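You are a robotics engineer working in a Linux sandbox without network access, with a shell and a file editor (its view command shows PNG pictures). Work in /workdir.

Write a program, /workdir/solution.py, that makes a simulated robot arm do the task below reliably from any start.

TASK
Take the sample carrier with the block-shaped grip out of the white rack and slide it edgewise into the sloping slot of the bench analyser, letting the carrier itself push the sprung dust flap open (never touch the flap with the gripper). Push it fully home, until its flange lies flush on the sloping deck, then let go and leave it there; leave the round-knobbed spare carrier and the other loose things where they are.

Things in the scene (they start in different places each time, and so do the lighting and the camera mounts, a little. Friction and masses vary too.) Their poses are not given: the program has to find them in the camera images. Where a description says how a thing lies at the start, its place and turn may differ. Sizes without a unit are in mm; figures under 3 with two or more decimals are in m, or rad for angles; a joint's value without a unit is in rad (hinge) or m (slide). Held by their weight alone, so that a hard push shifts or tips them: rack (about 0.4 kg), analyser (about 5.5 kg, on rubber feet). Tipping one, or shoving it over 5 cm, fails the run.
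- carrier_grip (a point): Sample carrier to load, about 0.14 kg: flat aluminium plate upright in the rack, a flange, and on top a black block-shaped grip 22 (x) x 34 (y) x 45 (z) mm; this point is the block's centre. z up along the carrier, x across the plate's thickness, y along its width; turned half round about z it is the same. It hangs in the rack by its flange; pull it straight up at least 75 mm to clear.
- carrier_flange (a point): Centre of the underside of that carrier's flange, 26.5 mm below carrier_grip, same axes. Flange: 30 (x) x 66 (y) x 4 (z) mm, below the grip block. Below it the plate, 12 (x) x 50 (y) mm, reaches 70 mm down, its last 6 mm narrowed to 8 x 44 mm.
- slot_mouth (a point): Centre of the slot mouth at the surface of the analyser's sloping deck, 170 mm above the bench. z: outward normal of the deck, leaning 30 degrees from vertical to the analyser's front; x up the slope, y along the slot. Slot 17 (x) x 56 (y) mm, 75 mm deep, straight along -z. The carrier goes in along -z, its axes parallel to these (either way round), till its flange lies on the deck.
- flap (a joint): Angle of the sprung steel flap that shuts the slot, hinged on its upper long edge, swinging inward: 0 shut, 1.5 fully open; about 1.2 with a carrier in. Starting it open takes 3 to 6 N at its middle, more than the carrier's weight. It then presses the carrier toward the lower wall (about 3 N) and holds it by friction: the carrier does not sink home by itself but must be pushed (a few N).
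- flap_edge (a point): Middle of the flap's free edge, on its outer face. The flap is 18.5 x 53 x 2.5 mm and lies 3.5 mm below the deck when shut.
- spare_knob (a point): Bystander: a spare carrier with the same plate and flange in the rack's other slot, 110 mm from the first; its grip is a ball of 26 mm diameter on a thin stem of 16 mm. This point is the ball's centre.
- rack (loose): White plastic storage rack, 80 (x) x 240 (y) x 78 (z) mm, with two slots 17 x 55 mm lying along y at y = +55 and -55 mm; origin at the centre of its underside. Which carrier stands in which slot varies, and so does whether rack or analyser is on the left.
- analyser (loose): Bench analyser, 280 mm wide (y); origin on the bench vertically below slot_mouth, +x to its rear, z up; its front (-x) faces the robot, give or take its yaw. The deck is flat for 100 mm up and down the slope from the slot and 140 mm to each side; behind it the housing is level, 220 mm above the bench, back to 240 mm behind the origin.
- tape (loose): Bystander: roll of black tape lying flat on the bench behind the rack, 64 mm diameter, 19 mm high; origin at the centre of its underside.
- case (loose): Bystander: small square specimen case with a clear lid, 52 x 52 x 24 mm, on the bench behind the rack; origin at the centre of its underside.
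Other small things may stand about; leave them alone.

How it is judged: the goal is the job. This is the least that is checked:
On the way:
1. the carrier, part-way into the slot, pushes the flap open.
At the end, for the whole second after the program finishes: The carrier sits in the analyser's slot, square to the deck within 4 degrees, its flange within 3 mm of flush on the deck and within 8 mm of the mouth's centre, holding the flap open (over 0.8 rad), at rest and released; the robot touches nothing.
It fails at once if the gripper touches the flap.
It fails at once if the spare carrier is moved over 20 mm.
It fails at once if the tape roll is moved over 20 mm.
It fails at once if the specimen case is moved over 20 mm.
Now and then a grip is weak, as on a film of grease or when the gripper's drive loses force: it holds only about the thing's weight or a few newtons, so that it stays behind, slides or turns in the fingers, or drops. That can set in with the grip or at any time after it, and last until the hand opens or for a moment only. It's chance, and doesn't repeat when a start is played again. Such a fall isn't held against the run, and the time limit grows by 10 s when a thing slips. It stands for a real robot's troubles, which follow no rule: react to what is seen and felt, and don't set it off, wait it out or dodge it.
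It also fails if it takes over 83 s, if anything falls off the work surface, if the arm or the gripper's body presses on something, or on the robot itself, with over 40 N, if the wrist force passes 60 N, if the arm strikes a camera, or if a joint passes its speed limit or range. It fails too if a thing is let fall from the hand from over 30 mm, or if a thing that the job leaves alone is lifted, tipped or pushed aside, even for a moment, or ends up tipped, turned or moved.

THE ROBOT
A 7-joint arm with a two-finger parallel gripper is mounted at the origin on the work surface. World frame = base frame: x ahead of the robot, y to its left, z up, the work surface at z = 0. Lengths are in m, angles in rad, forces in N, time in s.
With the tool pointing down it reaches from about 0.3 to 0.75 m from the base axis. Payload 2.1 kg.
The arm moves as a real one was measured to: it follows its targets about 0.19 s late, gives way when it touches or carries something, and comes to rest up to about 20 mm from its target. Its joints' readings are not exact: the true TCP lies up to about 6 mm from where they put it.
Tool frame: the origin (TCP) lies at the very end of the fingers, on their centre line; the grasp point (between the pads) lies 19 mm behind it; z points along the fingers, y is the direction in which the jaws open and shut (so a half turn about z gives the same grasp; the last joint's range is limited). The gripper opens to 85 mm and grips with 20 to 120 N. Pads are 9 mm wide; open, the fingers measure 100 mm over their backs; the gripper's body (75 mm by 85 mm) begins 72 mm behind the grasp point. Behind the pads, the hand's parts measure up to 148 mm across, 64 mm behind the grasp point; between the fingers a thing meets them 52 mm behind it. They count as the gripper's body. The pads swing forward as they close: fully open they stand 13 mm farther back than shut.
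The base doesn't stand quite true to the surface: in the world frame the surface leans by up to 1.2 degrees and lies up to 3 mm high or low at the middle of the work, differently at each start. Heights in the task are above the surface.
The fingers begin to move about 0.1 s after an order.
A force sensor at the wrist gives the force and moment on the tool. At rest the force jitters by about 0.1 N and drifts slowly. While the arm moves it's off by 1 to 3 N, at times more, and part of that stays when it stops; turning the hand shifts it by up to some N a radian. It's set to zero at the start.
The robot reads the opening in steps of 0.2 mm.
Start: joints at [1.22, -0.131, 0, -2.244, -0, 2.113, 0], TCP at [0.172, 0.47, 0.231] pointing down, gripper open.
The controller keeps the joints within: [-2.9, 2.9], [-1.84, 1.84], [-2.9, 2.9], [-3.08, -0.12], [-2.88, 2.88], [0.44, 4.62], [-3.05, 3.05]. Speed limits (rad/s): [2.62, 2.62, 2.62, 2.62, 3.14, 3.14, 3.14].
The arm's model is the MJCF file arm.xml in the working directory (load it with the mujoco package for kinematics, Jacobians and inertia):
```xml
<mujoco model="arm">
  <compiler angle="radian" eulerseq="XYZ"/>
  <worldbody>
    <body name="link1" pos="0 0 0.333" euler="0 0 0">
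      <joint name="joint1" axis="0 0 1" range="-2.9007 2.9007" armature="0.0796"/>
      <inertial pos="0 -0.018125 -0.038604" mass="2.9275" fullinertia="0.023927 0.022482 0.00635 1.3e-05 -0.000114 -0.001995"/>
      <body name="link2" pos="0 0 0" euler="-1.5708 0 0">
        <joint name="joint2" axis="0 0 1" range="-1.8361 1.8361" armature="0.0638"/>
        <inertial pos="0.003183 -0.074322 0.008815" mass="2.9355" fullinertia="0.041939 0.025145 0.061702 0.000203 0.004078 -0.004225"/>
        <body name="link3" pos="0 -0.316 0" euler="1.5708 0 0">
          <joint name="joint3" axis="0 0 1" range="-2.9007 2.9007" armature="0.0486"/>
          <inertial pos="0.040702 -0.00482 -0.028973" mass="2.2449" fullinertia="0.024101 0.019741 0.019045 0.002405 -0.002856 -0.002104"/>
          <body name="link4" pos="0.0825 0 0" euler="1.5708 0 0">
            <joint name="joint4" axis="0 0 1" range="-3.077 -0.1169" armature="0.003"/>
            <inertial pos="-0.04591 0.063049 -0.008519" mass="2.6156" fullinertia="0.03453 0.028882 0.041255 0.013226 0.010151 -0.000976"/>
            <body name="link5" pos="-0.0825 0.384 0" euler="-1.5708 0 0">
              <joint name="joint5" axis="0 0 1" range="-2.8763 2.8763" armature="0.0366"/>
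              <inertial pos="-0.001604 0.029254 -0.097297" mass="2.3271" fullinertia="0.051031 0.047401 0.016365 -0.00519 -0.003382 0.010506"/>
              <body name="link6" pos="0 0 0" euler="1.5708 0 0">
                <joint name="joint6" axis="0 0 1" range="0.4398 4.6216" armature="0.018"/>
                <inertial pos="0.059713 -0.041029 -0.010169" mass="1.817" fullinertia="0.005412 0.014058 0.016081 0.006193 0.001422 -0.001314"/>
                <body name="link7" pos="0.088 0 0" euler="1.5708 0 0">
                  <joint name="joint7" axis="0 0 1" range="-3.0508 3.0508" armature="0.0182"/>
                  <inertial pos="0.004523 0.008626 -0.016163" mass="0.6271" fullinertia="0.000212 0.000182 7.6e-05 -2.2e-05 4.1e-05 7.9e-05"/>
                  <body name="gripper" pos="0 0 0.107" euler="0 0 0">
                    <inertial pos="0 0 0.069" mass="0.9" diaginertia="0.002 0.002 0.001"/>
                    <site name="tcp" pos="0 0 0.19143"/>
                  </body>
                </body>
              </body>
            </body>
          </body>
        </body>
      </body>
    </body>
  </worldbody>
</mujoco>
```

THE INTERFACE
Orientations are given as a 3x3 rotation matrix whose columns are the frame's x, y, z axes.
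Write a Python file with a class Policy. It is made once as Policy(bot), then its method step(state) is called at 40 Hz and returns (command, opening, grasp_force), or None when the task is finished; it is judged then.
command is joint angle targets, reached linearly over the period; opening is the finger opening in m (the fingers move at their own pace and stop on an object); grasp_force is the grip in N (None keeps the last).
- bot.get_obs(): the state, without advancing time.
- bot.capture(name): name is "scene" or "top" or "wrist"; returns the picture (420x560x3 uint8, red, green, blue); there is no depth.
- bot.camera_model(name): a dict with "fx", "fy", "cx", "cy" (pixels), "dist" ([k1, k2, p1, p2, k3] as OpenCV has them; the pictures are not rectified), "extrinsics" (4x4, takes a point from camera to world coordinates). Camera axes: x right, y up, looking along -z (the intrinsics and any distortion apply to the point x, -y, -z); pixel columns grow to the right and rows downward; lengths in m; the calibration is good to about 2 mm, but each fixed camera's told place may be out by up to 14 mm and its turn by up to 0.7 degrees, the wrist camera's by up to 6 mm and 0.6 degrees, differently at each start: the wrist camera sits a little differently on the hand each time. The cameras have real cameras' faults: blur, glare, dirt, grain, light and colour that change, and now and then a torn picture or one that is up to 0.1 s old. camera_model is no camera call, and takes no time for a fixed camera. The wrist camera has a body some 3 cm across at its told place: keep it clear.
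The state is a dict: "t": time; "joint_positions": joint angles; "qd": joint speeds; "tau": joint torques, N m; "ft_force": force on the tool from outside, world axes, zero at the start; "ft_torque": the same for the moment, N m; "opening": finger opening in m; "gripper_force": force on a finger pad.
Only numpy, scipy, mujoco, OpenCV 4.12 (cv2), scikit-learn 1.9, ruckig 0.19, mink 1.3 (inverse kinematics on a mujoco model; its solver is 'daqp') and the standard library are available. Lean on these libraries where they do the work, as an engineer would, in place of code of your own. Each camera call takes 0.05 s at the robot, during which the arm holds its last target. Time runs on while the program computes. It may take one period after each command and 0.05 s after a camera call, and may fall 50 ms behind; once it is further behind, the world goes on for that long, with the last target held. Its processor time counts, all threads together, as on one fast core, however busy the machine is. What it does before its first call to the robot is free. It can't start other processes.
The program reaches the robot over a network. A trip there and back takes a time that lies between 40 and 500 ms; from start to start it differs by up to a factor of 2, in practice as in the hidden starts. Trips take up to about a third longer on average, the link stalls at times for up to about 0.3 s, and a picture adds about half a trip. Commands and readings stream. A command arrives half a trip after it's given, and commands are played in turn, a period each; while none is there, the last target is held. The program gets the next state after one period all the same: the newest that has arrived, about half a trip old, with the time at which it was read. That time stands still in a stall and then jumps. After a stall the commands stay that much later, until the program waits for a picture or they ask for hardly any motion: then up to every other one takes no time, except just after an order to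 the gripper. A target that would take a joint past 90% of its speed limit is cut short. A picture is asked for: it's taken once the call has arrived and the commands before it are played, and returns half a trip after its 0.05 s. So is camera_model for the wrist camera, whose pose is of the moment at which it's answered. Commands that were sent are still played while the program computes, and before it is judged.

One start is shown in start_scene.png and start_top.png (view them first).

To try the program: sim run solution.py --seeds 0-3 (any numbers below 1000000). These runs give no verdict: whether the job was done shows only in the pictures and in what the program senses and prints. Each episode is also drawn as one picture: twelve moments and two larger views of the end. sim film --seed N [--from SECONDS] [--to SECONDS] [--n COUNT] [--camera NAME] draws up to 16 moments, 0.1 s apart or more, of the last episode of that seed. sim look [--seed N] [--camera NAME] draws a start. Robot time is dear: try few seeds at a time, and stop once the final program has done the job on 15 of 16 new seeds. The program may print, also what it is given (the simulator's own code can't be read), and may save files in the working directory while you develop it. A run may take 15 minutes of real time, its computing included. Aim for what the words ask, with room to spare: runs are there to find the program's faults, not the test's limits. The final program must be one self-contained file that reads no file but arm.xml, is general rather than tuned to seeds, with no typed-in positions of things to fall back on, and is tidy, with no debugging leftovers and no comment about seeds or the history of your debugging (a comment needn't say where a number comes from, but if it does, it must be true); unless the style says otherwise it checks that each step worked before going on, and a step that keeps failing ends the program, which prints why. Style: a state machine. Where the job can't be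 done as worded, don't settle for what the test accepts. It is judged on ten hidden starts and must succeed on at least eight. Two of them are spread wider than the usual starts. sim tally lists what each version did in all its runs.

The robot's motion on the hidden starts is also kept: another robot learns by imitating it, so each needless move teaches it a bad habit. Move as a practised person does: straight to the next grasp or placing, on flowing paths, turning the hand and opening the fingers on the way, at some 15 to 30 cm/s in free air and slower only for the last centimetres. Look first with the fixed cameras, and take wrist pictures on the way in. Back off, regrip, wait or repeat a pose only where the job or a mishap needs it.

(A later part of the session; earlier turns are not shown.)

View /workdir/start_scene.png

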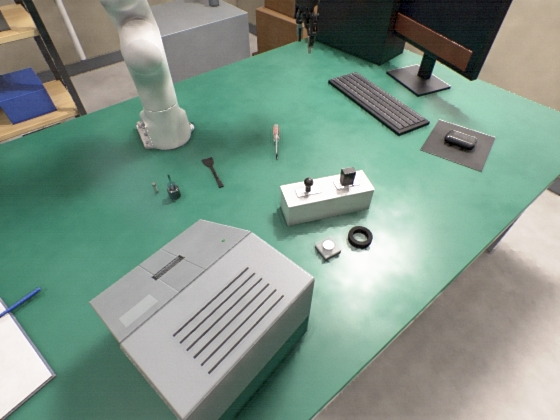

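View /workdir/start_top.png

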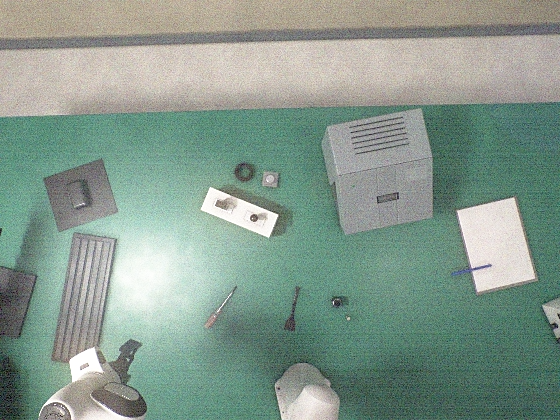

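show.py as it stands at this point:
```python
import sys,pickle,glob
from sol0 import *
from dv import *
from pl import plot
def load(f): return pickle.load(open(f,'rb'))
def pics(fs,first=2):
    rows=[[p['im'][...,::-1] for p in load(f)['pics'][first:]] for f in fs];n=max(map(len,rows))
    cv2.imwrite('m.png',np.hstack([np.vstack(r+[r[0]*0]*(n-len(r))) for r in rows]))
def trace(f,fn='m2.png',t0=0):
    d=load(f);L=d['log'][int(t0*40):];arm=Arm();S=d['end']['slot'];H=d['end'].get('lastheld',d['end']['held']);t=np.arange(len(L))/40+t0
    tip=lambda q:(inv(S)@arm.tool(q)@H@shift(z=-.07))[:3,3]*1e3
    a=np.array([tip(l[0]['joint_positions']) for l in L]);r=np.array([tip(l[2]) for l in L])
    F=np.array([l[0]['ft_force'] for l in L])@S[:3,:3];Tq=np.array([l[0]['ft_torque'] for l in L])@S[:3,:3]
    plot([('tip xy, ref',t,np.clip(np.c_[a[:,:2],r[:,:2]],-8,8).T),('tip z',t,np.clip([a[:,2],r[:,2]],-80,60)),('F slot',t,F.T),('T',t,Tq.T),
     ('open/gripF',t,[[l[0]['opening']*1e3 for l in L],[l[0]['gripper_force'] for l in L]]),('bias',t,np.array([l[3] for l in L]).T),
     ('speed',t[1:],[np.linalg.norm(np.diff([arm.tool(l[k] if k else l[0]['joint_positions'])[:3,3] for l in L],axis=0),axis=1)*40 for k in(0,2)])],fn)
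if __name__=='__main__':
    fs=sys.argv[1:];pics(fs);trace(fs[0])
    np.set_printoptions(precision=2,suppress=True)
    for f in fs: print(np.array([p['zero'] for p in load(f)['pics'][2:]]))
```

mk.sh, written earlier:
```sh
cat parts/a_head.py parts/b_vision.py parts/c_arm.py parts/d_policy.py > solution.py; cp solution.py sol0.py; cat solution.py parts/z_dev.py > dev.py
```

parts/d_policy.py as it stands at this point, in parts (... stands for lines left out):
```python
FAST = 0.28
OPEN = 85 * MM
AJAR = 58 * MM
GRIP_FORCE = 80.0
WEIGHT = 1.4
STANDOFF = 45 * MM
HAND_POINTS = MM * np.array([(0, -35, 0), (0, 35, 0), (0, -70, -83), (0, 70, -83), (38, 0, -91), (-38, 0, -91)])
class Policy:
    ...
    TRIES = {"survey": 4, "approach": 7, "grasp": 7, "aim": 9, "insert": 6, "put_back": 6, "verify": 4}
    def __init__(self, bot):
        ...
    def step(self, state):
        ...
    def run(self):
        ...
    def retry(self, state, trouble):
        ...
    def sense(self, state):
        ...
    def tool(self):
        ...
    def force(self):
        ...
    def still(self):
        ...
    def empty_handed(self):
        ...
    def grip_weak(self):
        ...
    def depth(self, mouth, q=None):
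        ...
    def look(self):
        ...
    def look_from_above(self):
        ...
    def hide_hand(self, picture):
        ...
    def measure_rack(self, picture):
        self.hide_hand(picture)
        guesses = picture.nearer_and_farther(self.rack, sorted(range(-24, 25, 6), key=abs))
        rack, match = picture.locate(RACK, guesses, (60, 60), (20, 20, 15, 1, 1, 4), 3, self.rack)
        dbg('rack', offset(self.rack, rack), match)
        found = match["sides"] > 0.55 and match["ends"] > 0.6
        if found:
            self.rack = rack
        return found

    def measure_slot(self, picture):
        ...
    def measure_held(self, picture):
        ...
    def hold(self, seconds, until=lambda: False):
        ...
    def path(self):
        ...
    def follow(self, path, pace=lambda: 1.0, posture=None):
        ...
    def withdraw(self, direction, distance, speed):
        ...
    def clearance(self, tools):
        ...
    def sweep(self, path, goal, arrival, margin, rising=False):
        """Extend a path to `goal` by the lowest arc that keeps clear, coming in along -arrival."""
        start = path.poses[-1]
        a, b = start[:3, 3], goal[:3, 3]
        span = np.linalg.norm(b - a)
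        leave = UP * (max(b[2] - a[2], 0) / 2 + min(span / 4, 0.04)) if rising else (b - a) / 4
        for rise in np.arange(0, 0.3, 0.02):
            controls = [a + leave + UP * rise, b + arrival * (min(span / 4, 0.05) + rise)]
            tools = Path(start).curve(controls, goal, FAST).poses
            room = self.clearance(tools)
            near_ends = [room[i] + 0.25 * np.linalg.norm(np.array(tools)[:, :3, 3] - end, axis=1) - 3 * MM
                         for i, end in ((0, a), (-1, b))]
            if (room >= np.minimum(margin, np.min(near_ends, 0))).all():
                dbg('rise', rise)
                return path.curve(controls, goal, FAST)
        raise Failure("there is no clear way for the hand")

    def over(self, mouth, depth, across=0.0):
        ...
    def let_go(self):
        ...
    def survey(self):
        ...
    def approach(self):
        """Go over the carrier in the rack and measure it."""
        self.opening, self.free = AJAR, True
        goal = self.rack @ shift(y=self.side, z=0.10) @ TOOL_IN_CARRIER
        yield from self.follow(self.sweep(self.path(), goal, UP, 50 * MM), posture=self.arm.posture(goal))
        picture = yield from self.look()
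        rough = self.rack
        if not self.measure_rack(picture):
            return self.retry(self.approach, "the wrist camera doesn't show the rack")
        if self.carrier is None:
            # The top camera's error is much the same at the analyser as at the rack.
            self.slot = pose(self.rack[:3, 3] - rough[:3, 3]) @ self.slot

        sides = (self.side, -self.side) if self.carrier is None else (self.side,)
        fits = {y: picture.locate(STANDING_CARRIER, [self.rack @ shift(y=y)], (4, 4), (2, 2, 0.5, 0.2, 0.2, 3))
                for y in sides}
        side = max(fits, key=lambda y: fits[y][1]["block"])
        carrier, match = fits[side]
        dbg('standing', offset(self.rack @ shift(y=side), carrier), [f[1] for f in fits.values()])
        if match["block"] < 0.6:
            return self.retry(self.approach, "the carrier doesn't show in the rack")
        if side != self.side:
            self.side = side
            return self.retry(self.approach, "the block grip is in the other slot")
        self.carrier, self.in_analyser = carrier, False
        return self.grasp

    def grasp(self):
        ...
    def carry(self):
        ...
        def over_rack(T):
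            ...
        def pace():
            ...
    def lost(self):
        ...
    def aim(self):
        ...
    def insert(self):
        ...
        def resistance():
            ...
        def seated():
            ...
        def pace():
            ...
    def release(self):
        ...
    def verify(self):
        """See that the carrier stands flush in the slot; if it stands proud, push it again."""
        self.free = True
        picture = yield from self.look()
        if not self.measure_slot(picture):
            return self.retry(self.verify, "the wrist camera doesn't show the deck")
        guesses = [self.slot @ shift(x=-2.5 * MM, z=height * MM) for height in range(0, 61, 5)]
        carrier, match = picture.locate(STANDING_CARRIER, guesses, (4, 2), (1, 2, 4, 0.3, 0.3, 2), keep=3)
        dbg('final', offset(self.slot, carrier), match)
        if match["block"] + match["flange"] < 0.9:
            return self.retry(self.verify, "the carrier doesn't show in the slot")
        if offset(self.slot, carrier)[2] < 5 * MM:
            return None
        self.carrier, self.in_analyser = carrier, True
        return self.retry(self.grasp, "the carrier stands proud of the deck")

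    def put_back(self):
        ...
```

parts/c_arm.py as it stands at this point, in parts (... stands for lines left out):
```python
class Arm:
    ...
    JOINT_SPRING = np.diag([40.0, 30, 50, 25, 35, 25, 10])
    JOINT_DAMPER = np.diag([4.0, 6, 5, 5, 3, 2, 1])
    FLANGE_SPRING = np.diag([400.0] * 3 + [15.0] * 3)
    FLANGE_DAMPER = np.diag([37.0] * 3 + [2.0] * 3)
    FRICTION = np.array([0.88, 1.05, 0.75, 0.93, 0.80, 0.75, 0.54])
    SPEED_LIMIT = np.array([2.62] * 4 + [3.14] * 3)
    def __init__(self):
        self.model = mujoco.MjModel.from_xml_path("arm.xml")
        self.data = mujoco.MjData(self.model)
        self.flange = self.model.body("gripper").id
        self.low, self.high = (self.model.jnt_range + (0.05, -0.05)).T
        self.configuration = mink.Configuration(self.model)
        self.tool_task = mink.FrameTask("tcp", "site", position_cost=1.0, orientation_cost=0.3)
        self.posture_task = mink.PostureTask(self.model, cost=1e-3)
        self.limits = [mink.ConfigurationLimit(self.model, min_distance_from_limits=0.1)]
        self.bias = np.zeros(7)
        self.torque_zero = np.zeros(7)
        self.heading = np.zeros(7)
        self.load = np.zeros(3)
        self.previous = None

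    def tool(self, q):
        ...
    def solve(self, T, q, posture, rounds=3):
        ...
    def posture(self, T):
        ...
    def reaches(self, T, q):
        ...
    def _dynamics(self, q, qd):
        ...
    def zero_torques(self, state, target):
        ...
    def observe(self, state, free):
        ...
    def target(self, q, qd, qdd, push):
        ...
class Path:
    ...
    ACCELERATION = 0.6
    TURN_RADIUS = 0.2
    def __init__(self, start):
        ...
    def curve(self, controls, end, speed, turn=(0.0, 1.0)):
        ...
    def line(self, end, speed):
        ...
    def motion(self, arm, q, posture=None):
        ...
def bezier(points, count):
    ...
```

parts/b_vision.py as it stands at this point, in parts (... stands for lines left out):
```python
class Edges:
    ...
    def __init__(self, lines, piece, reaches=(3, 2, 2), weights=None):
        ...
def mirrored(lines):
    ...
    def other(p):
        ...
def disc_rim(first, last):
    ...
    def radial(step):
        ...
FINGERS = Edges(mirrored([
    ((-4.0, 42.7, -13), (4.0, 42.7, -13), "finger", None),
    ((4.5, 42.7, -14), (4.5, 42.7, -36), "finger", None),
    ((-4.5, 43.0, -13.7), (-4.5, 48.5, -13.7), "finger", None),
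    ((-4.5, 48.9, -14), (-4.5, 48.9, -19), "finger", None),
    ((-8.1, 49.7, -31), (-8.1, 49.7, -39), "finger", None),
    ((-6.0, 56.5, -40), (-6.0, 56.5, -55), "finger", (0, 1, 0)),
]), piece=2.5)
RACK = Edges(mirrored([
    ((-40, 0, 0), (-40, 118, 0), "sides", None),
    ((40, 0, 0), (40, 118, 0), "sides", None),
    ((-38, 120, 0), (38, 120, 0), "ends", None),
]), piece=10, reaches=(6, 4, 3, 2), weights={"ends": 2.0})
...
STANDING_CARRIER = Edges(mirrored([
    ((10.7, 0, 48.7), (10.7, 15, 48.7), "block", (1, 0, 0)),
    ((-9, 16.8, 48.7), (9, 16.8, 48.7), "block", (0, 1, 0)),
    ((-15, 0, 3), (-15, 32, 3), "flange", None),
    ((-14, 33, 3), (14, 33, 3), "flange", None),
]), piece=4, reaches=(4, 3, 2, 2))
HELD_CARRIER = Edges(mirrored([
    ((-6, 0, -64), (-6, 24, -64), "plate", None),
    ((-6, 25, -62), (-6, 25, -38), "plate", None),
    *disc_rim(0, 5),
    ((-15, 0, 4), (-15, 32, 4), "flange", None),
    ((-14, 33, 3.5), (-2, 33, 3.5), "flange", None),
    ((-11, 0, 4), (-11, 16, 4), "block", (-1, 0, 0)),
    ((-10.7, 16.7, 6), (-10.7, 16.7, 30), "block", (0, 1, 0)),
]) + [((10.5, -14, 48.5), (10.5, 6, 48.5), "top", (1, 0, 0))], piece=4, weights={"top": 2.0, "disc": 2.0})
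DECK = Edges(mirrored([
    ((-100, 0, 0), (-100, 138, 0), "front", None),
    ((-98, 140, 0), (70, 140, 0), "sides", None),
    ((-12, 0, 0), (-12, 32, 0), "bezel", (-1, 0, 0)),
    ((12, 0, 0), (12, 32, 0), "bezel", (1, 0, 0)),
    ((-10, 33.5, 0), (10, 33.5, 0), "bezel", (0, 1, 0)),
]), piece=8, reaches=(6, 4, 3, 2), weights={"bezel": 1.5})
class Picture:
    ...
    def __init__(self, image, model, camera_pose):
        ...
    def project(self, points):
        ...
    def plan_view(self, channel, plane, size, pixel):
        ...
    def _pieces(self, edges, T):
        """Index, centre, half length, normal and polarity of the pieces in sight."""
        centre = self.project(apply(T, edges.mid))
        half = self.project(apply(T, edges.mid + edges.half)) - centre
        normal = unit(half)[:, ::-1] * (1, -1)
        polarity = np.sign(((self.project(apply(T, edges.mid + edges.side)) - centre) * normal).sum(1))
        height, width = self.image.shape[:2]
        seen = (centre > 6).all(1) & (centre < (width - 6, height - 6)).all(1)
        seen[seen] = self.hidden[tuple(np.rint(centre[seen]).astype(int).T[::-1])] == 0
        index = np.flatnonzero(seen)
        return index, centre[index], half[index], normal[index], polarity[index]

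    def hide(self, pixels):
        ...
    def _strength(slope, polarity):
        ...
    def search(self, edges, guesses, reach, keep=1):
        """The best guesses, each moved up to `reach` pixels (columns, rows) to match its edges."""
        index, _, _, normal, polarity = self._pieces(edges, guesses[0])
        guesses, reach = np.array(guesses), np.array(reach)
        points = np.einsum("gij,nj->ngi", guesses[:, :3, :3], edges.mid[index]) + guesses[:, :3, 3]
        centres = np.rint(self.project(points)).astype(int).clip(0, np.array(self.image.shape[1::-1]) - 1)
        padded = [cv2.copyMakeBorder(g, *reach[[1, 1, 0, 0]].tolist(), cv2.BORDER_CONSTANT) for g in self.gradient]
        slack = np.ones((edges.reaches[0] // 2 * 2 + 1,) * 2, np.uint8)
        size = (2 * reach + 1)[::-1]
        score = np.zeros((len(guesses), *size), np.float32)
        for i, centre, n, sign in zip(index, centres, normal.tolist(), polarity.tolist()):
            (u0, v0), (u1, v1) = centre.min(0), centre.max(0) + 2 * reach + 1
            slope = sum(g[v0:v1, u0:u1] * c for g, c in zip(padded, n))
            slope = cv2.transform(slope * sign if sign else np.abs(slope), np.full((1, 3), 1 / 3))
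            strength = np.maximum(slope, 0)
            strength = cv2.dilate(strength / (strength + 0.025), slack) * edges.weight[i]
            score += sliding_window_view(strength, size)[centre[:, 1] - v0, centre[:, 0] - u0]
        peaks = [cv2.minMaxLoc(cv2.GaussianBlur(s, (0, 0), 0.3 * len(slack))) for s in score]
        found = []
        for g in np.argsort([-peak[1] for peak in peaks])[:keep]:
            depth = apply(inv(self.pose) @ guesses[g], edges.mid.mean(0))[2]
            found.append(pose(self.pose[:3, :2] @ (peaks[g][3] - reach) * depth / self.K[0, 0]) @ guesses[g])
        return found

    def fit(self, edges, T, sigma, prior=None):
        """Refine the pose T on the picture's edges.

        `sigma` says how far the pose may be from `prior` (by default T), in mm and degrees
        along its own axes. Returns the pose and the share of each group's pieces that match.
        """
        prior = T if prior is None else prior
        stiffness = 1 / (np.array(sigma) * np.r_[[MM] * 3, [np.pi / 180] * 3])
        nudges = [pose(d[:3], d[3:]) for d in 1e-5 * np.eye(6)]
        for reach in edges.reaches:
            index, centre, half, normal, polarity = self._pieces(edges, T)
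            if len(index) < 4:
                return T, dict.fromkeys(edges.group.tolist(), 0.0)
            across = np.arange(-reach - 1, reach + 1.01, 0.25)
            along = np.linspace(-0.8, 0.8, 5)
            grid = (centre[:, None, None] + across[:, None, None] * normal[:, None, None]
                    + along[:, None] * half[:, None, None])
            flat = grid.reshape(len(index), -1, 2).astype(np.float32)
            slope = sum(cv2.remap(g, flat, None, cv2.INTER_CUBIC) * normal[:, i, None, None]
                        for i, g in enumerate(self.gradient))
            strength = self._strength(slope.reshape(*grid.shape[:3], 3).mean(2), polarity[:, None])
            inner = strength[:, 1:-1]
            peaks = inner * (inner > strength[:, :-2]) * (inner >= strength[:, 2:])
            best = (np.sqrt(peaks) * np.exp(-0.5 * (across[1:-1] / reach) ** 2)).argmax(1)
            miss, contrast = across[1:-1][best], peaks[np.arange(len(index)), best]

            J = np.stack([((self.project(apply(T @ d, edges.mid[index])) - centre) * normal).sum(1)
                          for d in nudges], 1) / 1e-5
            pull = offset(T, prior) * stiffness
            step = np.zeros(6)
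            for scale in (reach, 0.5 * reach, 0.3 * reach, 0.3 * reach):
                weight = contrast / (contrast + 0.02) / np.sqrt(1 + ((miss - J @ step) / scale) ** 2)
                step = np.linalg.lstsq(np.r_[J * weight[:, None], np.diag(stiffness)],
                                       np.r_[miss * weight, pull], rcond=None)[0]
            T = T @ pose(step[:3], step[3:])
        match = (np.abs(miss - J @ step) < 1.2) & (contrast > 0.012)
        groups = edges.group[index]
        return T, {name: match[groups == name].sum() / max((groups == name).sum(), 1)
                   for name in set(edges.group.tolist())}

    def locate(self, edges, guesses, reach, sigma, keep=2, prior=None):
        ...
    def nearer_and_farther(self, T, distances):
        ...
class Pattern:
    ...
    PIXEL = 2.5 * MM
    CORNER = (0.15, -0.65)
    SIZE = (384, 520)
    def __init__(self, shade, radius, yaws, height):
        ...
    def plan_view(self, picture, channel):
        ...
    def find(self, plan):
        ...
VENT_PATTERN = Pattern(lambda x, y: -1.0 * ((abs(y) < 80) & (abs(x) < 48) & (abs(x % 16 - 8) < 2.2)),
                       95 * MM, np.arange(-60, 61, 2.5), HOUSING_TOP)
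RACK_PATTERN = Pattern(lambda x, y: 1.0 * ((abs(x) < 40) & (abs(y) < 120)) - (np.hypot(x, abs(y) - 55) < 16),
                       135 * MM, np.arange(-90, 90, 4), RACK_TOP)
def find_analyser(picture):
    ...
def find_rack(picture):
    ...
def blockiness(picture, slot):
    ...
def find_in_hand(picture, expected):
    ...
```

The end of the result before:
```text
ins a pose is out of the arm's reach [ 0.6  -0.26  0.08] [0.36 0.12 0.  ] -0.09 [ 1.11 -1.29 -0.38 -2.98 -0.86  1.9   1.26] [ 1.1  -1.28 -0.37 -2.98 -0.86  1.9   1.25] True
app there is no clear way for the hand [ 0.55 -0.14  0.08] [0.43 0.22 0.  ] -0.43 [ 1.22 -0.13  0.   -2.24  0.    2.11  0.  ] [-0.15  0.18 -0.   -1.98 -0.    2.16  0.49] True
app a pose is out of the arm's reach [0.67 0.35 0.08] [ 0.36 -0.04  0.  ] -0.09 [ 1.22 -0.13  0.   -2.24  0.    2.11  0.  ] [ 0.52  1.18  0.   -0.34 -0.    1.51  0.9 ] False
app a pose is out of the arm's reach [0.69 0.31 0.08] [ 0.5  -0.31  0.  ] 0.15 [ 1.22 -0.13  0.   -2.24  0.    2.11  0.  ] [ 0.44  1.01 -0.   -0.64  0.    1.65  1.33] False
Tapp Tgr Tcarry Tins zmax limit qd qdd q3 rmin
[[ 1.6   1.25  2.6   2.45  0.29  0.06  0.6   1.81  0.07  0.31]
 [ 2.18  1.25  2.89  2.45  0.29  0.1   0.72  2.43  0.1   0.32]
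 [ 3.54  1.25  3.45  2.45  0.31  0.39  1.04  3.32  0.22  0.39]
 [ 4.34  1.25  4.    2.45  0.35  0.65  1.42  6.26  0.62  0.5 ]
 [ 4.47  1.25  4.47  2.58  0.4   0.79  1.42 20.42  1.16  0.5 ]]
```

```bash
cd /workdir; python - <<'E'
s=open('parts/d_policy.py').read()
a=s.index('        for rise in np.arange(0, 0.3');b=s.index('    def over(')
s=s[:a]+'''        arcs = []
        for rise in np.arange(0, 0.25, 0.02):
            controls = [a + leave + UP * rise, b + arrival * (min(span / 4, 0.05) + rise)]
            tools = np.array(Path(start).curve(controls, goal, FAST).poses)
            room = self.clearance(tools)
            near_ends = [room[i] + 0.25 * np.linalg.norm(tools[:, :3, 3] - end, axis=1) - 3 * MM
                         for i, end in ((0, a), (-1, b))]
            shortfall = (np.minimum(margin, np.min(near_ends, 0)) - room).max()
            arcs.append((shortfall + 0.05 * rise, room[1:-1].min(), controls))
            if shortfall <= 0:
                break
        _, room, controls = min(arcs, key=lambda arc: arc[0])
        dbg('rise', len(arcs), room)
        if room < 0:
            raise Failure("there is no clear way for the hand")
        return path.curve(controls, goal, FAST)

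'''+s[b:]
open('parts/d_policy.py','w').write(s)
s=open('parts/c_arm.py').read()
s=s.replace("min_distance_from_limits=0.1","min_distance_from_limits=0.06").replace("(0.05, -0.05)","(0.02, -0.02)")
open('parts/c_arm.py','w').write(s)
E
sh mk.sh; python t9.py; sim run dev.py --seeds 20-27 > last.txt; grep -v -e ' rise ' -e fingers\ \\[ -e drawn last.txt
```

```text
app a pose is out of the arm's reach [0.67 0.35 0.08] [ 0.36 -0.04  0.  ] -0.09 [ 1.22 -0.13  0.   -2.24  0.    2.11  0.  ] [ 0.52  1.2   0.   -0.28 -0.    1.49  0.9 ] False
app a pose is out of the arm's reach [0.69 0.31 0.08] [ 0.5  -0.31  0.  ] 0.15 [ 1.22 -0.13  0.   -2.24  0.    2.11  0.  ] [ 0.44  1.04 -0.   -0.6   0.    1.63  1.33] False
Tapp Tgr Tcarry Tins zmax limit qd qdd q3 rmin
[[ 1.6   1.25  2.6   2.45  0.29  0.06  0.6   1.71  0.07  0.31]
 [ 2.18  1.25  2.89  2.45  0.29  0.06  0.71  2.4   0.1   0.32]
 [ 3.56  1.25  3.45  2.45  0.31  0.39  1.04  3.32  0.23  0.39]
 [ 4.34  1.25  4.    2.45  0.35  0.65  1.42  6.04  0.41  0.5 ]
 [ 4.47  1.25  4.47  2.45  0.45  0.79  1.42 10.55  0.89  0.5 ]]
seed 20: ran (17.88 s, 0.47 s of it while the program computed)
  peaks (forces smoothed over 0.04 s; joint_speed as a share of its limit): {'wrist_N': 9.37, 'joint_speed': 0.32}
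  printed:
    5.0 rack [ 7.76  6.48  5.35 -0.44 -1.17 -1.16] {'ends': 1.0, 'sides': 0.98}
    5.0 standing [-0.68  0.67 -0.05 -0.    0.03 -0.19] [{'block': 1.0, 'flange': 0.83}, {'block': 0.25, 'flange': 0.97}]
    7.0 grasp [ 1.22  0.17 -1.35  0.03  0.18 -0.02] 0.032 80.256
    10.9 held [-0.2  -0.66 -1.58  0.05 -0.57 -0.06] 0.971
    10.9 slot [-1.19 -1.66  3.18 -0.68 -1.    1.13] {'bezel': 1.0, 'front': 0.97, 'sides': 1.0}
    14.5 seated [-1.53  0.52 -0.    0.15 -0.09  0.08] 8.096
    16.4 slot [-0.25  1.13  0.02 -0.16 -0.18  0.06] {'bezel': 0.55, 'front': 1.0, 'sides': 1.0}
    16.4 final [-2.03 -1.27 -0.26  0.02 -0.06 -0.05] {'block': 1.0, 'flange': 1.0}
    Done: the carrier is home in the analyser.
    /workdir/data/r_1799220853249235277.pkl
seed 21: ran (29.27 s, 0.62 s of it while the program computed)
  peaks (forces smoothed over 0.04 s; joint_speed as a share of its limit): {'wrist_N': 9.0, 'joint_speed': 0.31}
  printed:
    5.6 rack [ -4.42 -13.84   7.92  -0.84   0.32   0.57] {'ends': 1.0, 'sides': 1.0}
    5.6 standing [ 0.09 -0.   -0.01 -0.03  0.03  0.05] [{'block': 1.0, 'flange': 0.9}, {'block': 0.06, 'flange': 0.93}]
    7.6 grasp [ 0.7   0.51 -1.04 -0.04  0.1  -0.06] 0.032 81.668
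    8.6 s: the grip has gone weak; next: put_back.
    9.8 held [ 0.2   0.3  -0.79 -0.04  0.3  -0.08] 0.918
    9.8 rack [-0.04 -0.03  0.03 -0.1   0.01 -0.03] {'ends': 1.0, 'sides': 1.0}
    15.1 rack [-0.28  0.07 -0.09 -0.2   0.08  0.01] {'ends': 1.0, 'sides': 1.0}
    15.1 standing [ 0.26 -1.35  0.02  0.03  0.01  0.3 ] [{'block': 1.0, 'flange': 0.93}]
    17.0 grasp [ 0.85  0.48 -1.44 -0.05  0.13 -0.01] 0.032 79.311
    20.9 held [ 0.57  0.23 -0.58  0.02  0.4   0.05] 0.904
    20.9 slot [ 2.01  2.21 -5.77  0.51  0.67  1.17] {'bezel': 1.0, 'front': 0.65, 'sides': 1.0}
    24.6 seated [-2.95 -0.99  0.72 -0.18  0.06 -0.09] 8.429
    26.5 slot [-0.36 -0.16  0.01  0.32  0.23  0.2 ] {'bezel': 0.25, 'front': 0.44, 'sides': 1.0}
    26.5 s: the wrist camera doesn't show the deck; next: verify.
    27.1 slot [-0.2  -0.42  0.07  0.24  0.2   0.14] {'bezel': 0.25, 'front': 0.44, 'sides': 1.0}
    27.1 s: the wrist camera doesn't show the deck; next: verify.
    27.7 slot [-0.4  -0.28  0.14  0.1   0.23  0.09] {'bezel': 0.3, 'front': 0.62, 'sides': 1.0}
    27.7 final [-2.99 -0.53  1.82 -0.08 -0.03 -0.16] {'block': 1.0, 'flange': 1.0}
    Done: the carrier is home in the analyser.
    /workdir/data/r_1799220853310032623.pkl
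seed 22: ran (19.38 s, 0.63 s of it while the program computed)
  peaks (forces smoothed over 0.04 s; joint_speed as a share of its limit): {'wrist_N': 9.89, 'joint_speed': 0.29}
  printed:
    4.7 rack [ 8.03 -5.4  -0.67 -0.15  0.03 -0.74] {'ends': 1.0, 'sides': 0.96}
    4.7 standing [ 0.34  0.68  0.11 -0.01  0.01  0.15] [{'block': 1.0, 'flange': 0.93}, {'block': 0.25, 'flange': 0.73}]
    6.7 grasp [ 1.23  0.29 -2.05 -0.04  0.21 -0.03] 0.032 79.266
    10.7 held [ 0.05 -0.25  0.53 -0.13  0.28  0.  ] 0.9
    10.7 slot [ 4.37 -6.92  0.82 -0.17  1.02  0.78] {'bezel': 1.0, 'front': 0.94, 'sides': 1.0}
    14.2 seated [-0.57  0.78  0.65  0.12 -0.1   0.08] 10.218
    16.1 slot [ 3.34 13.33 28.19 -0.28  0.7   0.01] {'bezel': 0.6, 'front': 0.66, 'sides': 0.7}
    16.1 final [-3.5   2.85 20.41 -0.01  0.   -0.02] {'block': 0.06, 'flange': 0.5}
    16.1 s: the carrier doesn't show in the slot; next: verify.
    16.7 slot [ 0.28  0.61  0.5  -0.25  0.17 -0.  ] {'bezel': 0.5, 'front': 0.88, 'sides': 0.75}
    16.7 final [-3.63  2.18 19.85 -0.   -0.   -0.24] {'block': 0.06, 'flange': 0.5}
    16.7 s: the carrier doesn't show in the slot; next: verify.
    17.3 slot [-0.01  0.36  0.03 -0.19  0.13  0.02] {'bezel': 0.5, 'front': 0.81, 'sides': 0.73}
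    17.3 final [-3.64  1.87 19.76 -0.01 -0.   -0.33] {'block': 0.06, 'flange': 0.5}
    17.3 s: the carrier doesn't show in the slot; next: verify.
    17.9 slot [-0.06  0.07  0.15  0.03 -0.03 -0.01] {'bezel': 0.5, 'front': 0.84, 'sides': 0.73}
    17.9 final [-1.78  2.24 13.33 -0.   -0.   -0.43] {'block': 0.06, 'flange': 0.53}
    17.9 s: the carrier doesn't show in the slot; next: verify.
    Stopped: verify keeps failing; the last trouble: the carrier doesn't show in the slot.
    /workdir/data/r_1799220853278450665.pkl
seed 23: ran (20.83 s, 0.57 s of it while the program computed)
  peaks (forces smoothed over 0.04 s; joint_speed as a share of its limit): {'wrist_N': 8.67, 'joint_speed': 0.39}
  printed:
    6.0 rack [ 5.41  2.45  7.09 -1.12 -1.04  0.38] {'ends': 1.0, 'sides': 0.96}
    6.0 standing [ 0.11  0.11 -0.   -0.02 -0.   -0.2 ] [{'block': 1.0, 'flange': 0.83}, {'block': 0.31, 'flange': 0.8}]
    8.2 grasp [ 0.27  0.41 -0.4  -0.05  0.07 -0.  ] 0.032 81.85
    12.3 held [ 0.22 -0.29 -1.46  0.17  0.44 -0.04] 0.793
    12.3 slot [ 2.39  5.58 -4.77  0.21 -0.8   1.28] {'bezel': 1.0, 'front': 0.59, 'sides': 1.0}
    16.4 seated [-3.76 -0.6   0.91 -0.17  0.14  0.  ] 6.953
    18.6 slot [ -4.84 -12.06 -25.38   0.01  -0.68   0.28] {'bezel': 0.35, 'front': 0.76, 'sides': 0.45}
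    18.6 s: the wrist camera doesn't show the deck; next: verify.
    19.2 slot [-1.88 -1.98 -0.66  0.65 -0.48  0.17] {'bezel': 0.1, 'front': 0.65, 'sides': 0.93}
    19.2 final [-2.97  1.54  3.97 -0.11 -0.09  0.03] {'block': 1.0, 'flange': 0.93}
    Done: the carrier is home in the analyser.
    /workdir/data/r_1799220853153061393.pkl
seed 24: ran (17.62 s, 0.38 s of it while the program computed)
  peaks (forces smoothed over 0.04 s; joint_speed as a share of its limit): {'wrist_N': 10.28, 'joint_speed': 0.27}
  printed:
    4.6 rack [ 16.31 -21.07   6.47   0.75  -1.43  -0.38] {'ends': 1.0, 'sides': 0.98}
    4.6 standing [ 0.16  0.07 -0.09  0.01 -0.05 -0.24] [{'block': 1.0, 'flange': 0.73}, {'block': 0.25, 'flange': 0.43}]
    6.6 grasp [ 1.21 -0.08 -1.24  0.11  0.17 -0.01] 0.032 79.317
    10.4 held [ 0.79 -0.11 -2.38 -0.09  0.58 -0.05] 0.845
    10.4 slot [-2.34 -3.21 -8.02  0.88 -0.47 -0.17] {'bezel': 1.0, 'front': 0.68, 'sides': 1.0}
    14.1 seated [-1.15  0.52 -0.61  0.08 -0.04  0.02] 10.912
    16.1 slot [-0.03  1.01  0.2  -0.25 -0.2   0.05] {'bezel': 0.1, 'front': 0.68, 'sides': 0.95}
    16.1 final [-3.47 -1.59  4.06  0.01  0.01 -0.23] {'block': 1.0, 'flange': 0.97}
    Done: the carrier is home in the analyser.
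    /workdir/data/r_1799220880572029268.pkl
seed 25: ran (18.2 s, 0.51 s of it while the program computed)
  peaks (forces smoothed over 0.04 s; joint_speed as a share of its limit): {'wrist_N': 9.69, 'joint_speed': 0.3}
  printed:
    5.5 rack [11.17 -2.28  6.93 -0.79  0.58 -0.81] {'ends': 1.0, 'sides': 0.98}
    5.5 standing [ 0.1   0.38 -0.05  0.01 -0.05 -0.21] [{'block': 1.0, 'flange': 0.87}, {'block': 0.06, 'flange': 1.0}]
    7.5 grasp [ 0.61  0.23 -1.01 -0.06  0.07 -0.05] 0.032 81.538
    11.1 held [ 0.71 -0.69 -1.38  0.02  0.29 -0.04] 0.888
    11.1 slot [  9.16  -5.28 -10.44  -0.45   0.76   0.48] {'bezel': 1.0, 'front': 0.91, 'sides': 1.0}
    14.8 seated [-2.78 -0.68  0.61 -0.16  0.04  0.08] 8.409
    16.7 slot [-0.84  1.24  0.66 -0.42 -0.16  0.09] {'bezel': 0.25, 'front': 0.88, 'sides': 0.88}
    16.7 final [-2.86 -2.3   1.14  0.2  -0.09 -0.13] {'block': 1.0, 'flange': 1.0}
    Done: the carrier is home in the analyser.
    /workdir/data/r_1799220883727382070.pkl
seed 26: ran (18.87 s, 0.5 s of it while the program computed)
  peaks (forces smoothed over 0.04 s; joint_speed as a share of its limit): {'wrist_N': 13.06, 'joint_speed': 0.35}
  printed:
    6.0 rack [25.68 -6.52  2.51 -1.01 -0.39 -1.31] {'ends': 1.0, 'sides': 0.94}
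    6.0 standing [ 0.91  0.61  0.26 -0.   -0.07 -0.42] [{'block': 0.69, 'flange': 0.83}, {'block': 0.06, 'flange': 0.77}]
    8.0 grasp [ 0.83  0.71 -1.47 -0.02  0.17  0.02] 0.032 79.272
    11.5 held [-0.63  0.02 -1.78 -0.18  0.49  0.01] 0.918
    11.5 slot [ 3.23 11.09 -2.71 -0.73 -0.4  -0.26] {'bezel': 1.0, 'front': 1.0, 'sides': 1.0}
    15.4 seated [-2.24  0.39 -1.5  -0.    0.24  0.23] 11.769
    17.3 slot [-0.63  1.54  0.51 -0.2   0.01  0.09] {'bezel': 0.4, 'front': 1.0, 'sides': 0.98}
    17.3 final [-2.19 -2.58  0.21  0.03 -0.09  0.24] {'block': 1.0, 'flange': 1.0}
    Done: the carrier is home in the analyser.
    /workdir/data/r_1799220883900368500.pkl
seed 27: ran (18.19 s, 0.4 s of it while the program computed)
  peaks (forces smoothed over 0.04 s; joint_speed as a share of its limit): {'wrist_N': 8.29, 'joint_speed': 0.31}
  printed:
    4.7 rack [-4.07  0.8   7.68  0.87 -0.57 -2.36] {'ends': 1.0, 'sides': 1.0}
    4.7 standing [-0.12 -1.22 -0.13 -0.03 -0.02  0.2 ] [{'block': 1.0, 'flange': 1.0}, {'block': 0.44, 'flange': 0.93}]
    6.7 grasp [ 0.82 -0.61 -1.41  0.16  0.03 -0.09] 0.032 79.277
    11.1 held [-1.33  0.36 -0.02  0.05  0.04 -0.05] 0.819
    11.1 slot [-2.68  9.99 -5.81  0.58 -0.18 -0.98] {'bezel': 1.0, 'front': 0.62, 'sides': 0.95}
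    14.7 seated [-1.61  0.63  2.18  0.05 -0.02  0.08] 8.393
    16.7 slot [-0.4  -0.74  2.16  0.2  -0.51 -0.07] {'bezel': 0.5, 'front': 0.68, 'sides': 0.9}
    16.7 final [-3.33  1.22  0.04 -0.12 -0.18  0.27] {'block': 1.0, 'flange': 0.7}
    Done: the carrier is home in the analyser.
    /workdir/data/r_1799220898094359894.pkl
8 run
```

```bash
cd /workdir; cat > t10.py <<'E'
from show import *
out=[]
for f,i in [('r_1799220853310032623',-3),('r_1799220853278450665',-4),('r_1799220853153061393',-2),('r_1799220898094359894',-1)]:
    d=load(f'data/{f}.pkl');p=d['pics'][i];pic=Picture(p['im'],p['model'],p['pose'])
    out.append(draw(pic,[(DECK,p['slot'])],(70,20,550,340),2,.8))
sheet(out,2)
E
python t10.py
```

View /workdir/m.png

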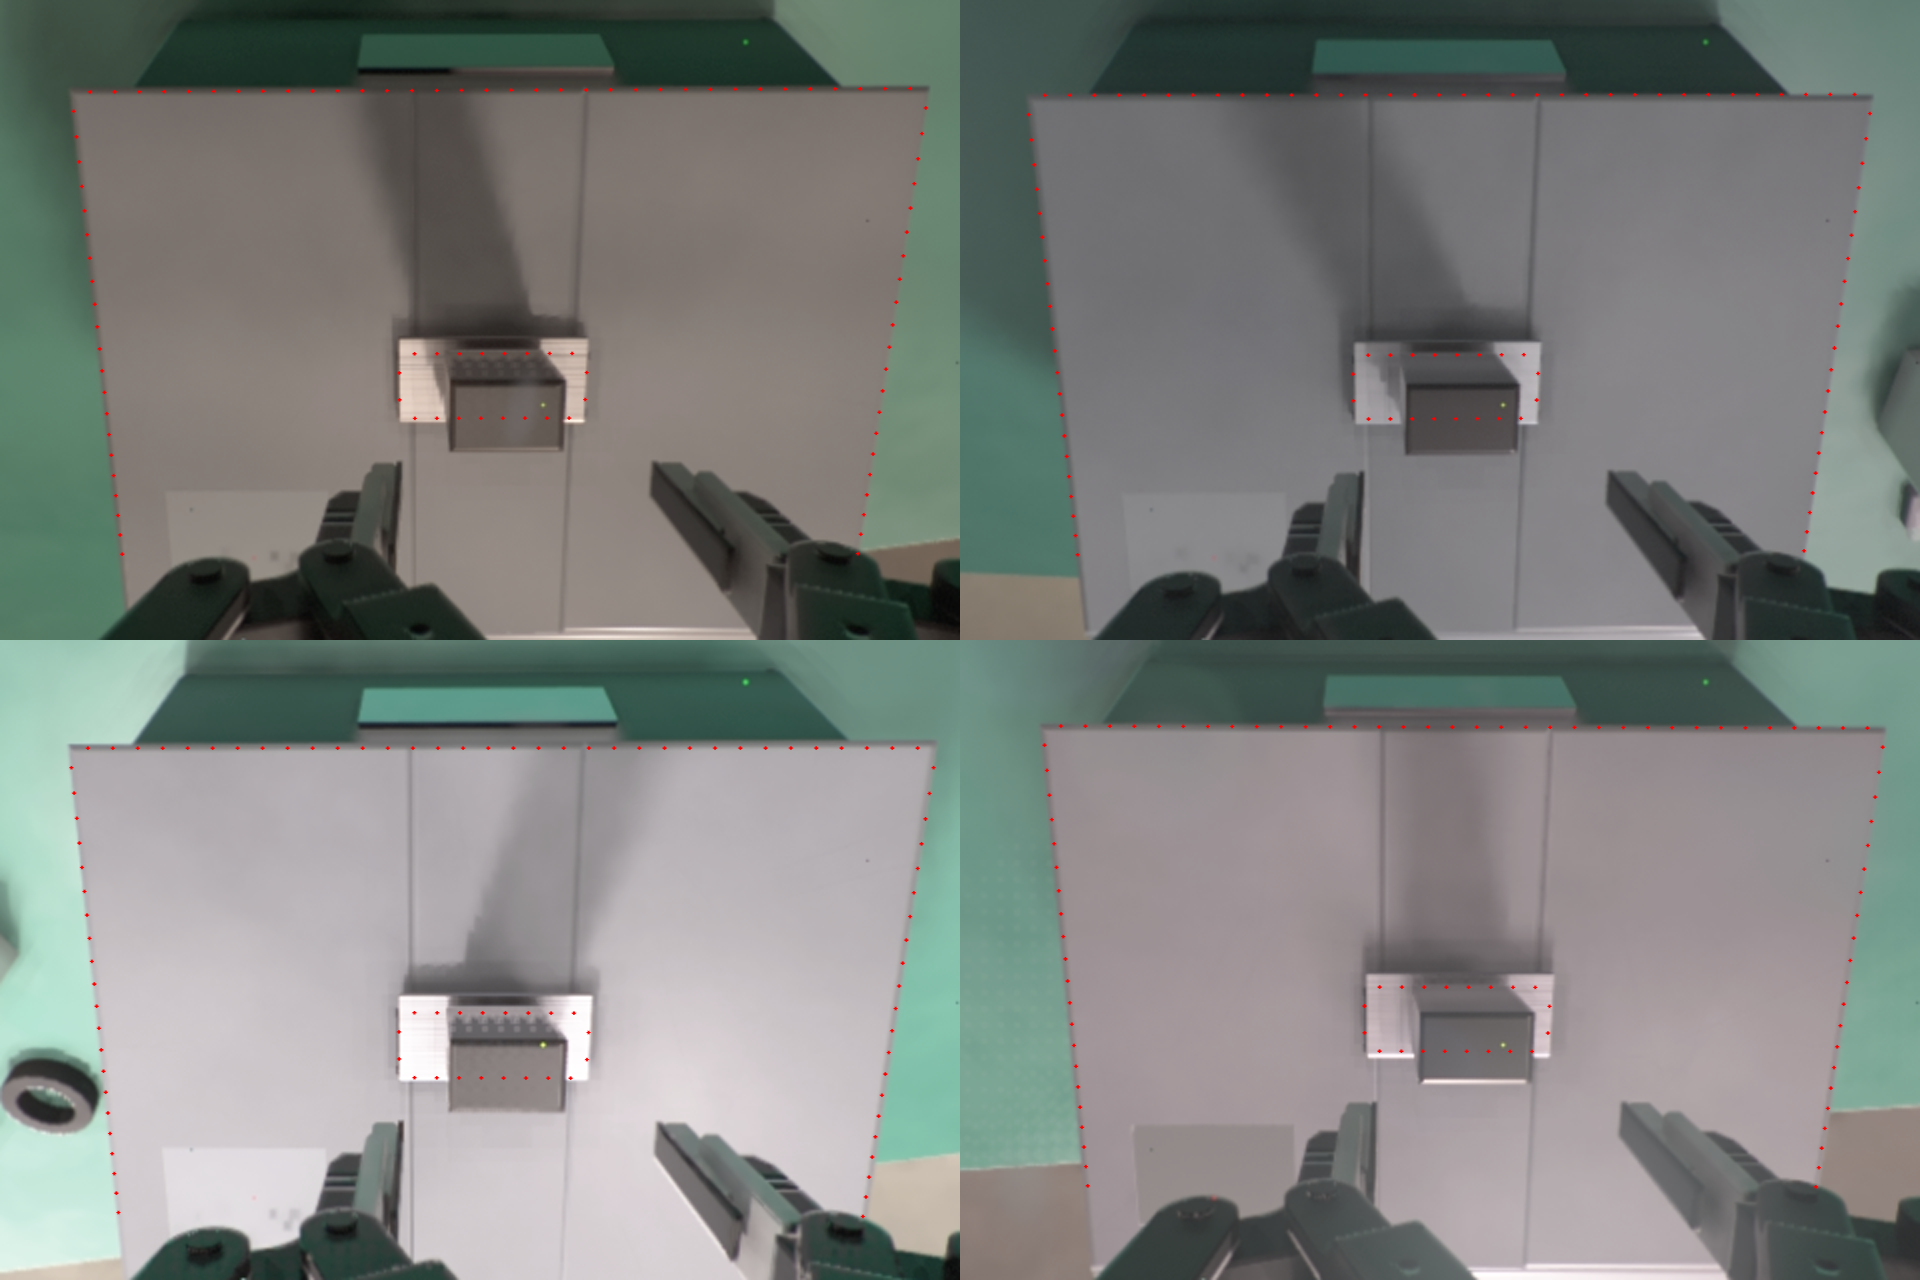

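```bash
cd /workdir; python - <<'E'
def rep(a,b):
    global s
    assert a in s,a
    s=s.replace(a,b)
s=open('parts/b_vision.py').read()
rep('''        """Index, centre, half length, normal and polarity of the pieces in sight."""''','''        """Index, centre, half length, normal and polarity of the pieces in sight; which ones are hidden."""''')
rep('''        seen[seen] = self.hidden[tuple(np.rint(centre[seen]).astype(int).T[::-1])] == 0
        index = np.flatnonzero(seen)
        return index, centre[index], half[index], normal[index], polarity[index]''','''        hidden = seen.copy()
        hidden[seen] = self.hidden[tuple(np.rint(centre[seen]).astype(int).T[::-1])]
        index = np.flatnonzero(seen & ~hidden)
        return index, centre[index], half[index], normal[index], polarity[index], hidden''')
rep("index, _, _, normal, polarity =","index, _, _, normal, polarity, _ =")
rep("index, centre, half, normal, polarity =","index, centre, half, normal, polarity, hidden =")
rep('''        groups = edges.group[index]
        return T, {name: match[groups == name].sum() / max((groups == name).sum(), 1)
''','''        return T, {name: match[edges.group[index] == name].sum() / max((edges.group[~hidden] == name).sum(), 4)
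''')
open('parts/b_vision.py','w').write(s)
s=open('parts/d_policy.py').read()
rep('match["ends"] > 0.6','match["ends"] > 0.4')
rep('''        goal = self.rack @ shift(y=self.side, z=0.10) @ TOOL_IN_CARRIER
''','''        # The camera sits to one side of the hand; from here it has the whole rack in view.
        goal = self.rack @ shift(y=max(self.side, -35 * MM), z=0.10) @ TOOL_IN_CARRIER
''')
a=s.index('        if not self.measure_slot(picture):\n            return self.retry(self.verify');b=s.index("        dbg('final'")
s=s[:a]+'''        carrier, match = find_in_slot(picture, self.slot)
'''+s[b:]
rep("offset(self.slot, carrier)[2] < 5 * MM","offset(self.slot, carrier)[2] < 6 * MM")
open('parts/d_policy.py','w').write(s)
s=open('parts/b_vision.py').read()
s+='''
def find_in_slot(picture, slot):
    """Pose of a carrier that stands in the analyser, against the slot's lower wall, and its matches."""
    home = slot @ shift(x=-2.5 * MM)
    guesses = [home @ shift(z=height * MM) for height in range(0, 61, 4)]
    return picture.locate(STANDING_CARRIER, guesses, (4, 2), (0.2, 3, 30, 0.3, 0.3, 2), 3, home)

'''
open('parts/b_vision.py','w').write(s)
E
sh mk.sh; cat > t11.py <<'E'
from show import *
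U=np.r_[[1e3]*3,[57.3]*3];np.set_printoptions(precision=2,suppress=True,linewidth=160,legacy='1.25')
for f in sorted(glob.glob('data/r_*'))[2:]:
    d=load(f)
    for p in d['pics'][3:]:
        if p['held'] is None and p['lastheld'] is not None and np.linalg.norm(Arm().tool(p['st']['joint_positions'])[:3,3]-p['slot'][:3,3])<.12:
            T,m=find_in_slot(Picture(p['im'],p['model'],p['pose']),p['slot']);print(f,offset(p['slot'],T)*U,m);break
E
python t11.py
cat > parts/z_drop.py <<'E'
_P2=Policy
class Policy(_P2):
    k=None
    def step(s,st):
        r=super().step(st)
        if r is not None and s.k is None and s.held is not None and np.linalg.norm(s.arm.tool(s.q)[:3,3]-s.slot[:3,3])<DROP_AT: s.k=0
        if r is not None and s.k is not None:
            s.k+=1
            if s.k<14: r=(r[0],.04,r[2])
        return r
E
(cat dev.py; echo DROP_AT=0.15; cat parts/z_drop.py) > dev2.py; sim run dev2.py --seeds 20 | cut -c1-150
```

```text
data/r_1799220292924863285.pkl [-2.56 -2.77  1.8   0.06 -0.17 -0.09] {'flange': 0.9666666666666667, 'block': 1.0}
data/r_1799220292929375225.pkl [-2.51 -2.15  1.82 -0.02 -0.12  0.01] {'flange': 0.9666666666666667, 'block': 1.0}
data/r_1799220292941455754.pkl [-2.58 -0.75 -1.97  0.04 -0.06  0.13] {'flange': 0.9, 'block': 1.0}
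data/r_1799220750267895795.pkl [-2.58  0.04 -1.71  0.03 -0.06  0.2 ] {'flange': 0.8333333333333334, 'block': 1.0}
data/r_1799220750272584685.pkl [-2.51 -2.55  2.03  0.03 -0.16 -0.08] {'flange': 0.9666666666666667, 'block': 1.0}
data/r_1799220750278315554.pkl [-2.64 -0.81 -0.92  0.03 -0.12 -0.16] {'flange': 0.9666666666666667, 'block': 1.0}
data/r_1799220853153061393.pkl [-2.58  0.05 -4.31 -0.01 -0.1  -0.79] {'flange': 0.6333333333333333, 'block': 0.875}
data/r_1799220853249235277.pkl [-2.44 -0.12  0.04 -0.06 -0.11 -0.03] {'flange': 1.0, 'block': 1.0}
data/r_1799220853278450665.pkl [-2.52  0.2   0.86 -0.05 -0.05 -0.01] {'flange': 0.9666666666666667, 'block': 1.0}
data/r_1799220853310032623.pkl [-2.62 -0.29 -0.35 -0.02 -0.04 -0.04] {'flange': 0.9333333333333333, 'block': 1.0}
data/r_1799220880572029268.pkl [-2.62 -0.28  1.31 -0.04 -0.03 -0.04] {'flange': 0.8333333333333334, 'block': 1.0}
data/r_1799220883727382070.pkl [-2.61 -0.73 -1.42  0.06 -0.1  -0.  ] {'flange': 0.9333333333333333, 'block': 1.0}
data/r_1799220883900368500.pkl [-2.56 -0.87 -0.06 -0.02 -0.07  0.36] {'flange': 1.0, 'block': 1.0}
data/r_1799220898094359894.pkl [-2.54  0.72 -0.23 -0.02 -0.16 -0.1 ] {'flange': 0.9666666666666667, 'block': 0.4375}
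seed 20: ran (20.73 s, 0.69 s of it while the program computed)
  peaks (forces smoothed over 0.04 s; joint_speed as a share of its limit): {'wrist_N': 5.43, 'joint_speed': 0.37}
  printed:
    0.9 fingers [-0.07 -1.09 -0.71 -0.09 -0.02 -0.12] {'finger': 0.96}
    0.9 rise 1.0 0.073
    5.0 rack [ 7.84  6.51  5.35 -0.44 -1.14 -1.16] {'ends': 1.0, 'sides': 0.98}
    5.0 standing [-0.68  0.65 -0.05 -0.01  0.03 -0.21] [{'block': 1.0, 'flange': 0.8}, {'block': 0.25, 'flange': 0.97}]
    7.0 grasp [ 1.19 -0.05 -1.46  0.05  0.18 -0.04] 0.032 80.138
    7.0 rise 3.0 0.028
    10.9 s: the carrier slipped out of the fingers; next: approach.
    10.9 rise 1.0 0.054
    14.2 rack [ 0.05  0.35 -0.02 -0.06 -0.33 -0.01] {'ends': 1.0, 'sides': 0.98}
    14.2 standing [ 5.59  0.67  0.69 -0.    0.    0.46] [{'block': 0.0, 'flange': 0.5}]
    14.2 s: the carrier doesn't show in the rack; next: approach.
    14.2 rise 1.0 0.062
    15.3 rack [-0.11 -0.05  0.   -0.22 -0.22 -0.05] {'ends': 1.0, 'sides': 1.0}
    15.3 standing [ 5.45  5.39  0.7  -0.    0.    0.47] [{'block': 0.0, 'flange': 0.63}]
    15.3 s: the carrier doesn't show in the rack; next: approach.
    15.3 rise 1.0 0.061
    16.3 rack [-0.27 -0.05  0.18 -0.07 -0.08 -0.03] {'ends': 1.0, 'sides': 1.0}
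    16.3 standing [ 5.44  5.44  0.71 -0.    0.    0.42] [{'block': 0.0, 'flange': 0.63}]
    16.3 s: the carrier doesn't show in the rack; next: approach.
    16.3 rise 1.0 0.062
    17.3 rack [ 0.11 -0.12 -0.18 -0.1  -0.01 -0.05] {'ends': 1.0, 'sides': 0.96}
    17.3 standing [ 5.41  5.33  0.71 -0.    0.    0.47] [{'block': 0.0, 'flange': 0.63}]
    17.3 s: the carrier doesn't show in the rack; next: approach.
    17.3 rise 1.0 0.063
    18.3 rack [ 0.25  0.04 -0.12 -0.03 -0.06  0.04] {'ends': 1.0, 'sides': 0.96}
    18.3 standing [ 5.38  5.18  0.7  -0.    0.    0.25] [{'block': 0.0, 'flange': 0.63}]
    18.3 s: the carrier doesn't show in the rack; next: approach.
    18.3 rise 1.0 0.063
    19.2 rack [-0.07  0.02  0.01  0.15 -0.01  0.02] {'ends': 1.0, 'sides': 0.96}
    19.2 standing [ 5.42  5.41  0.69 -0.    0.    0.37] [{'block': 0.0, 'flange': 0.6}]
    19.2 s: the carrier doesn't show in the rack; next: approach.
    Stopped: approach keeps failing; the last trouble: the carrier doesn't show in the rack.
    /workdir/data/r_1799220971042166196.pkl
seed 20 drawn, picture: /workdir/pics/film_34_20.png
1 run
```

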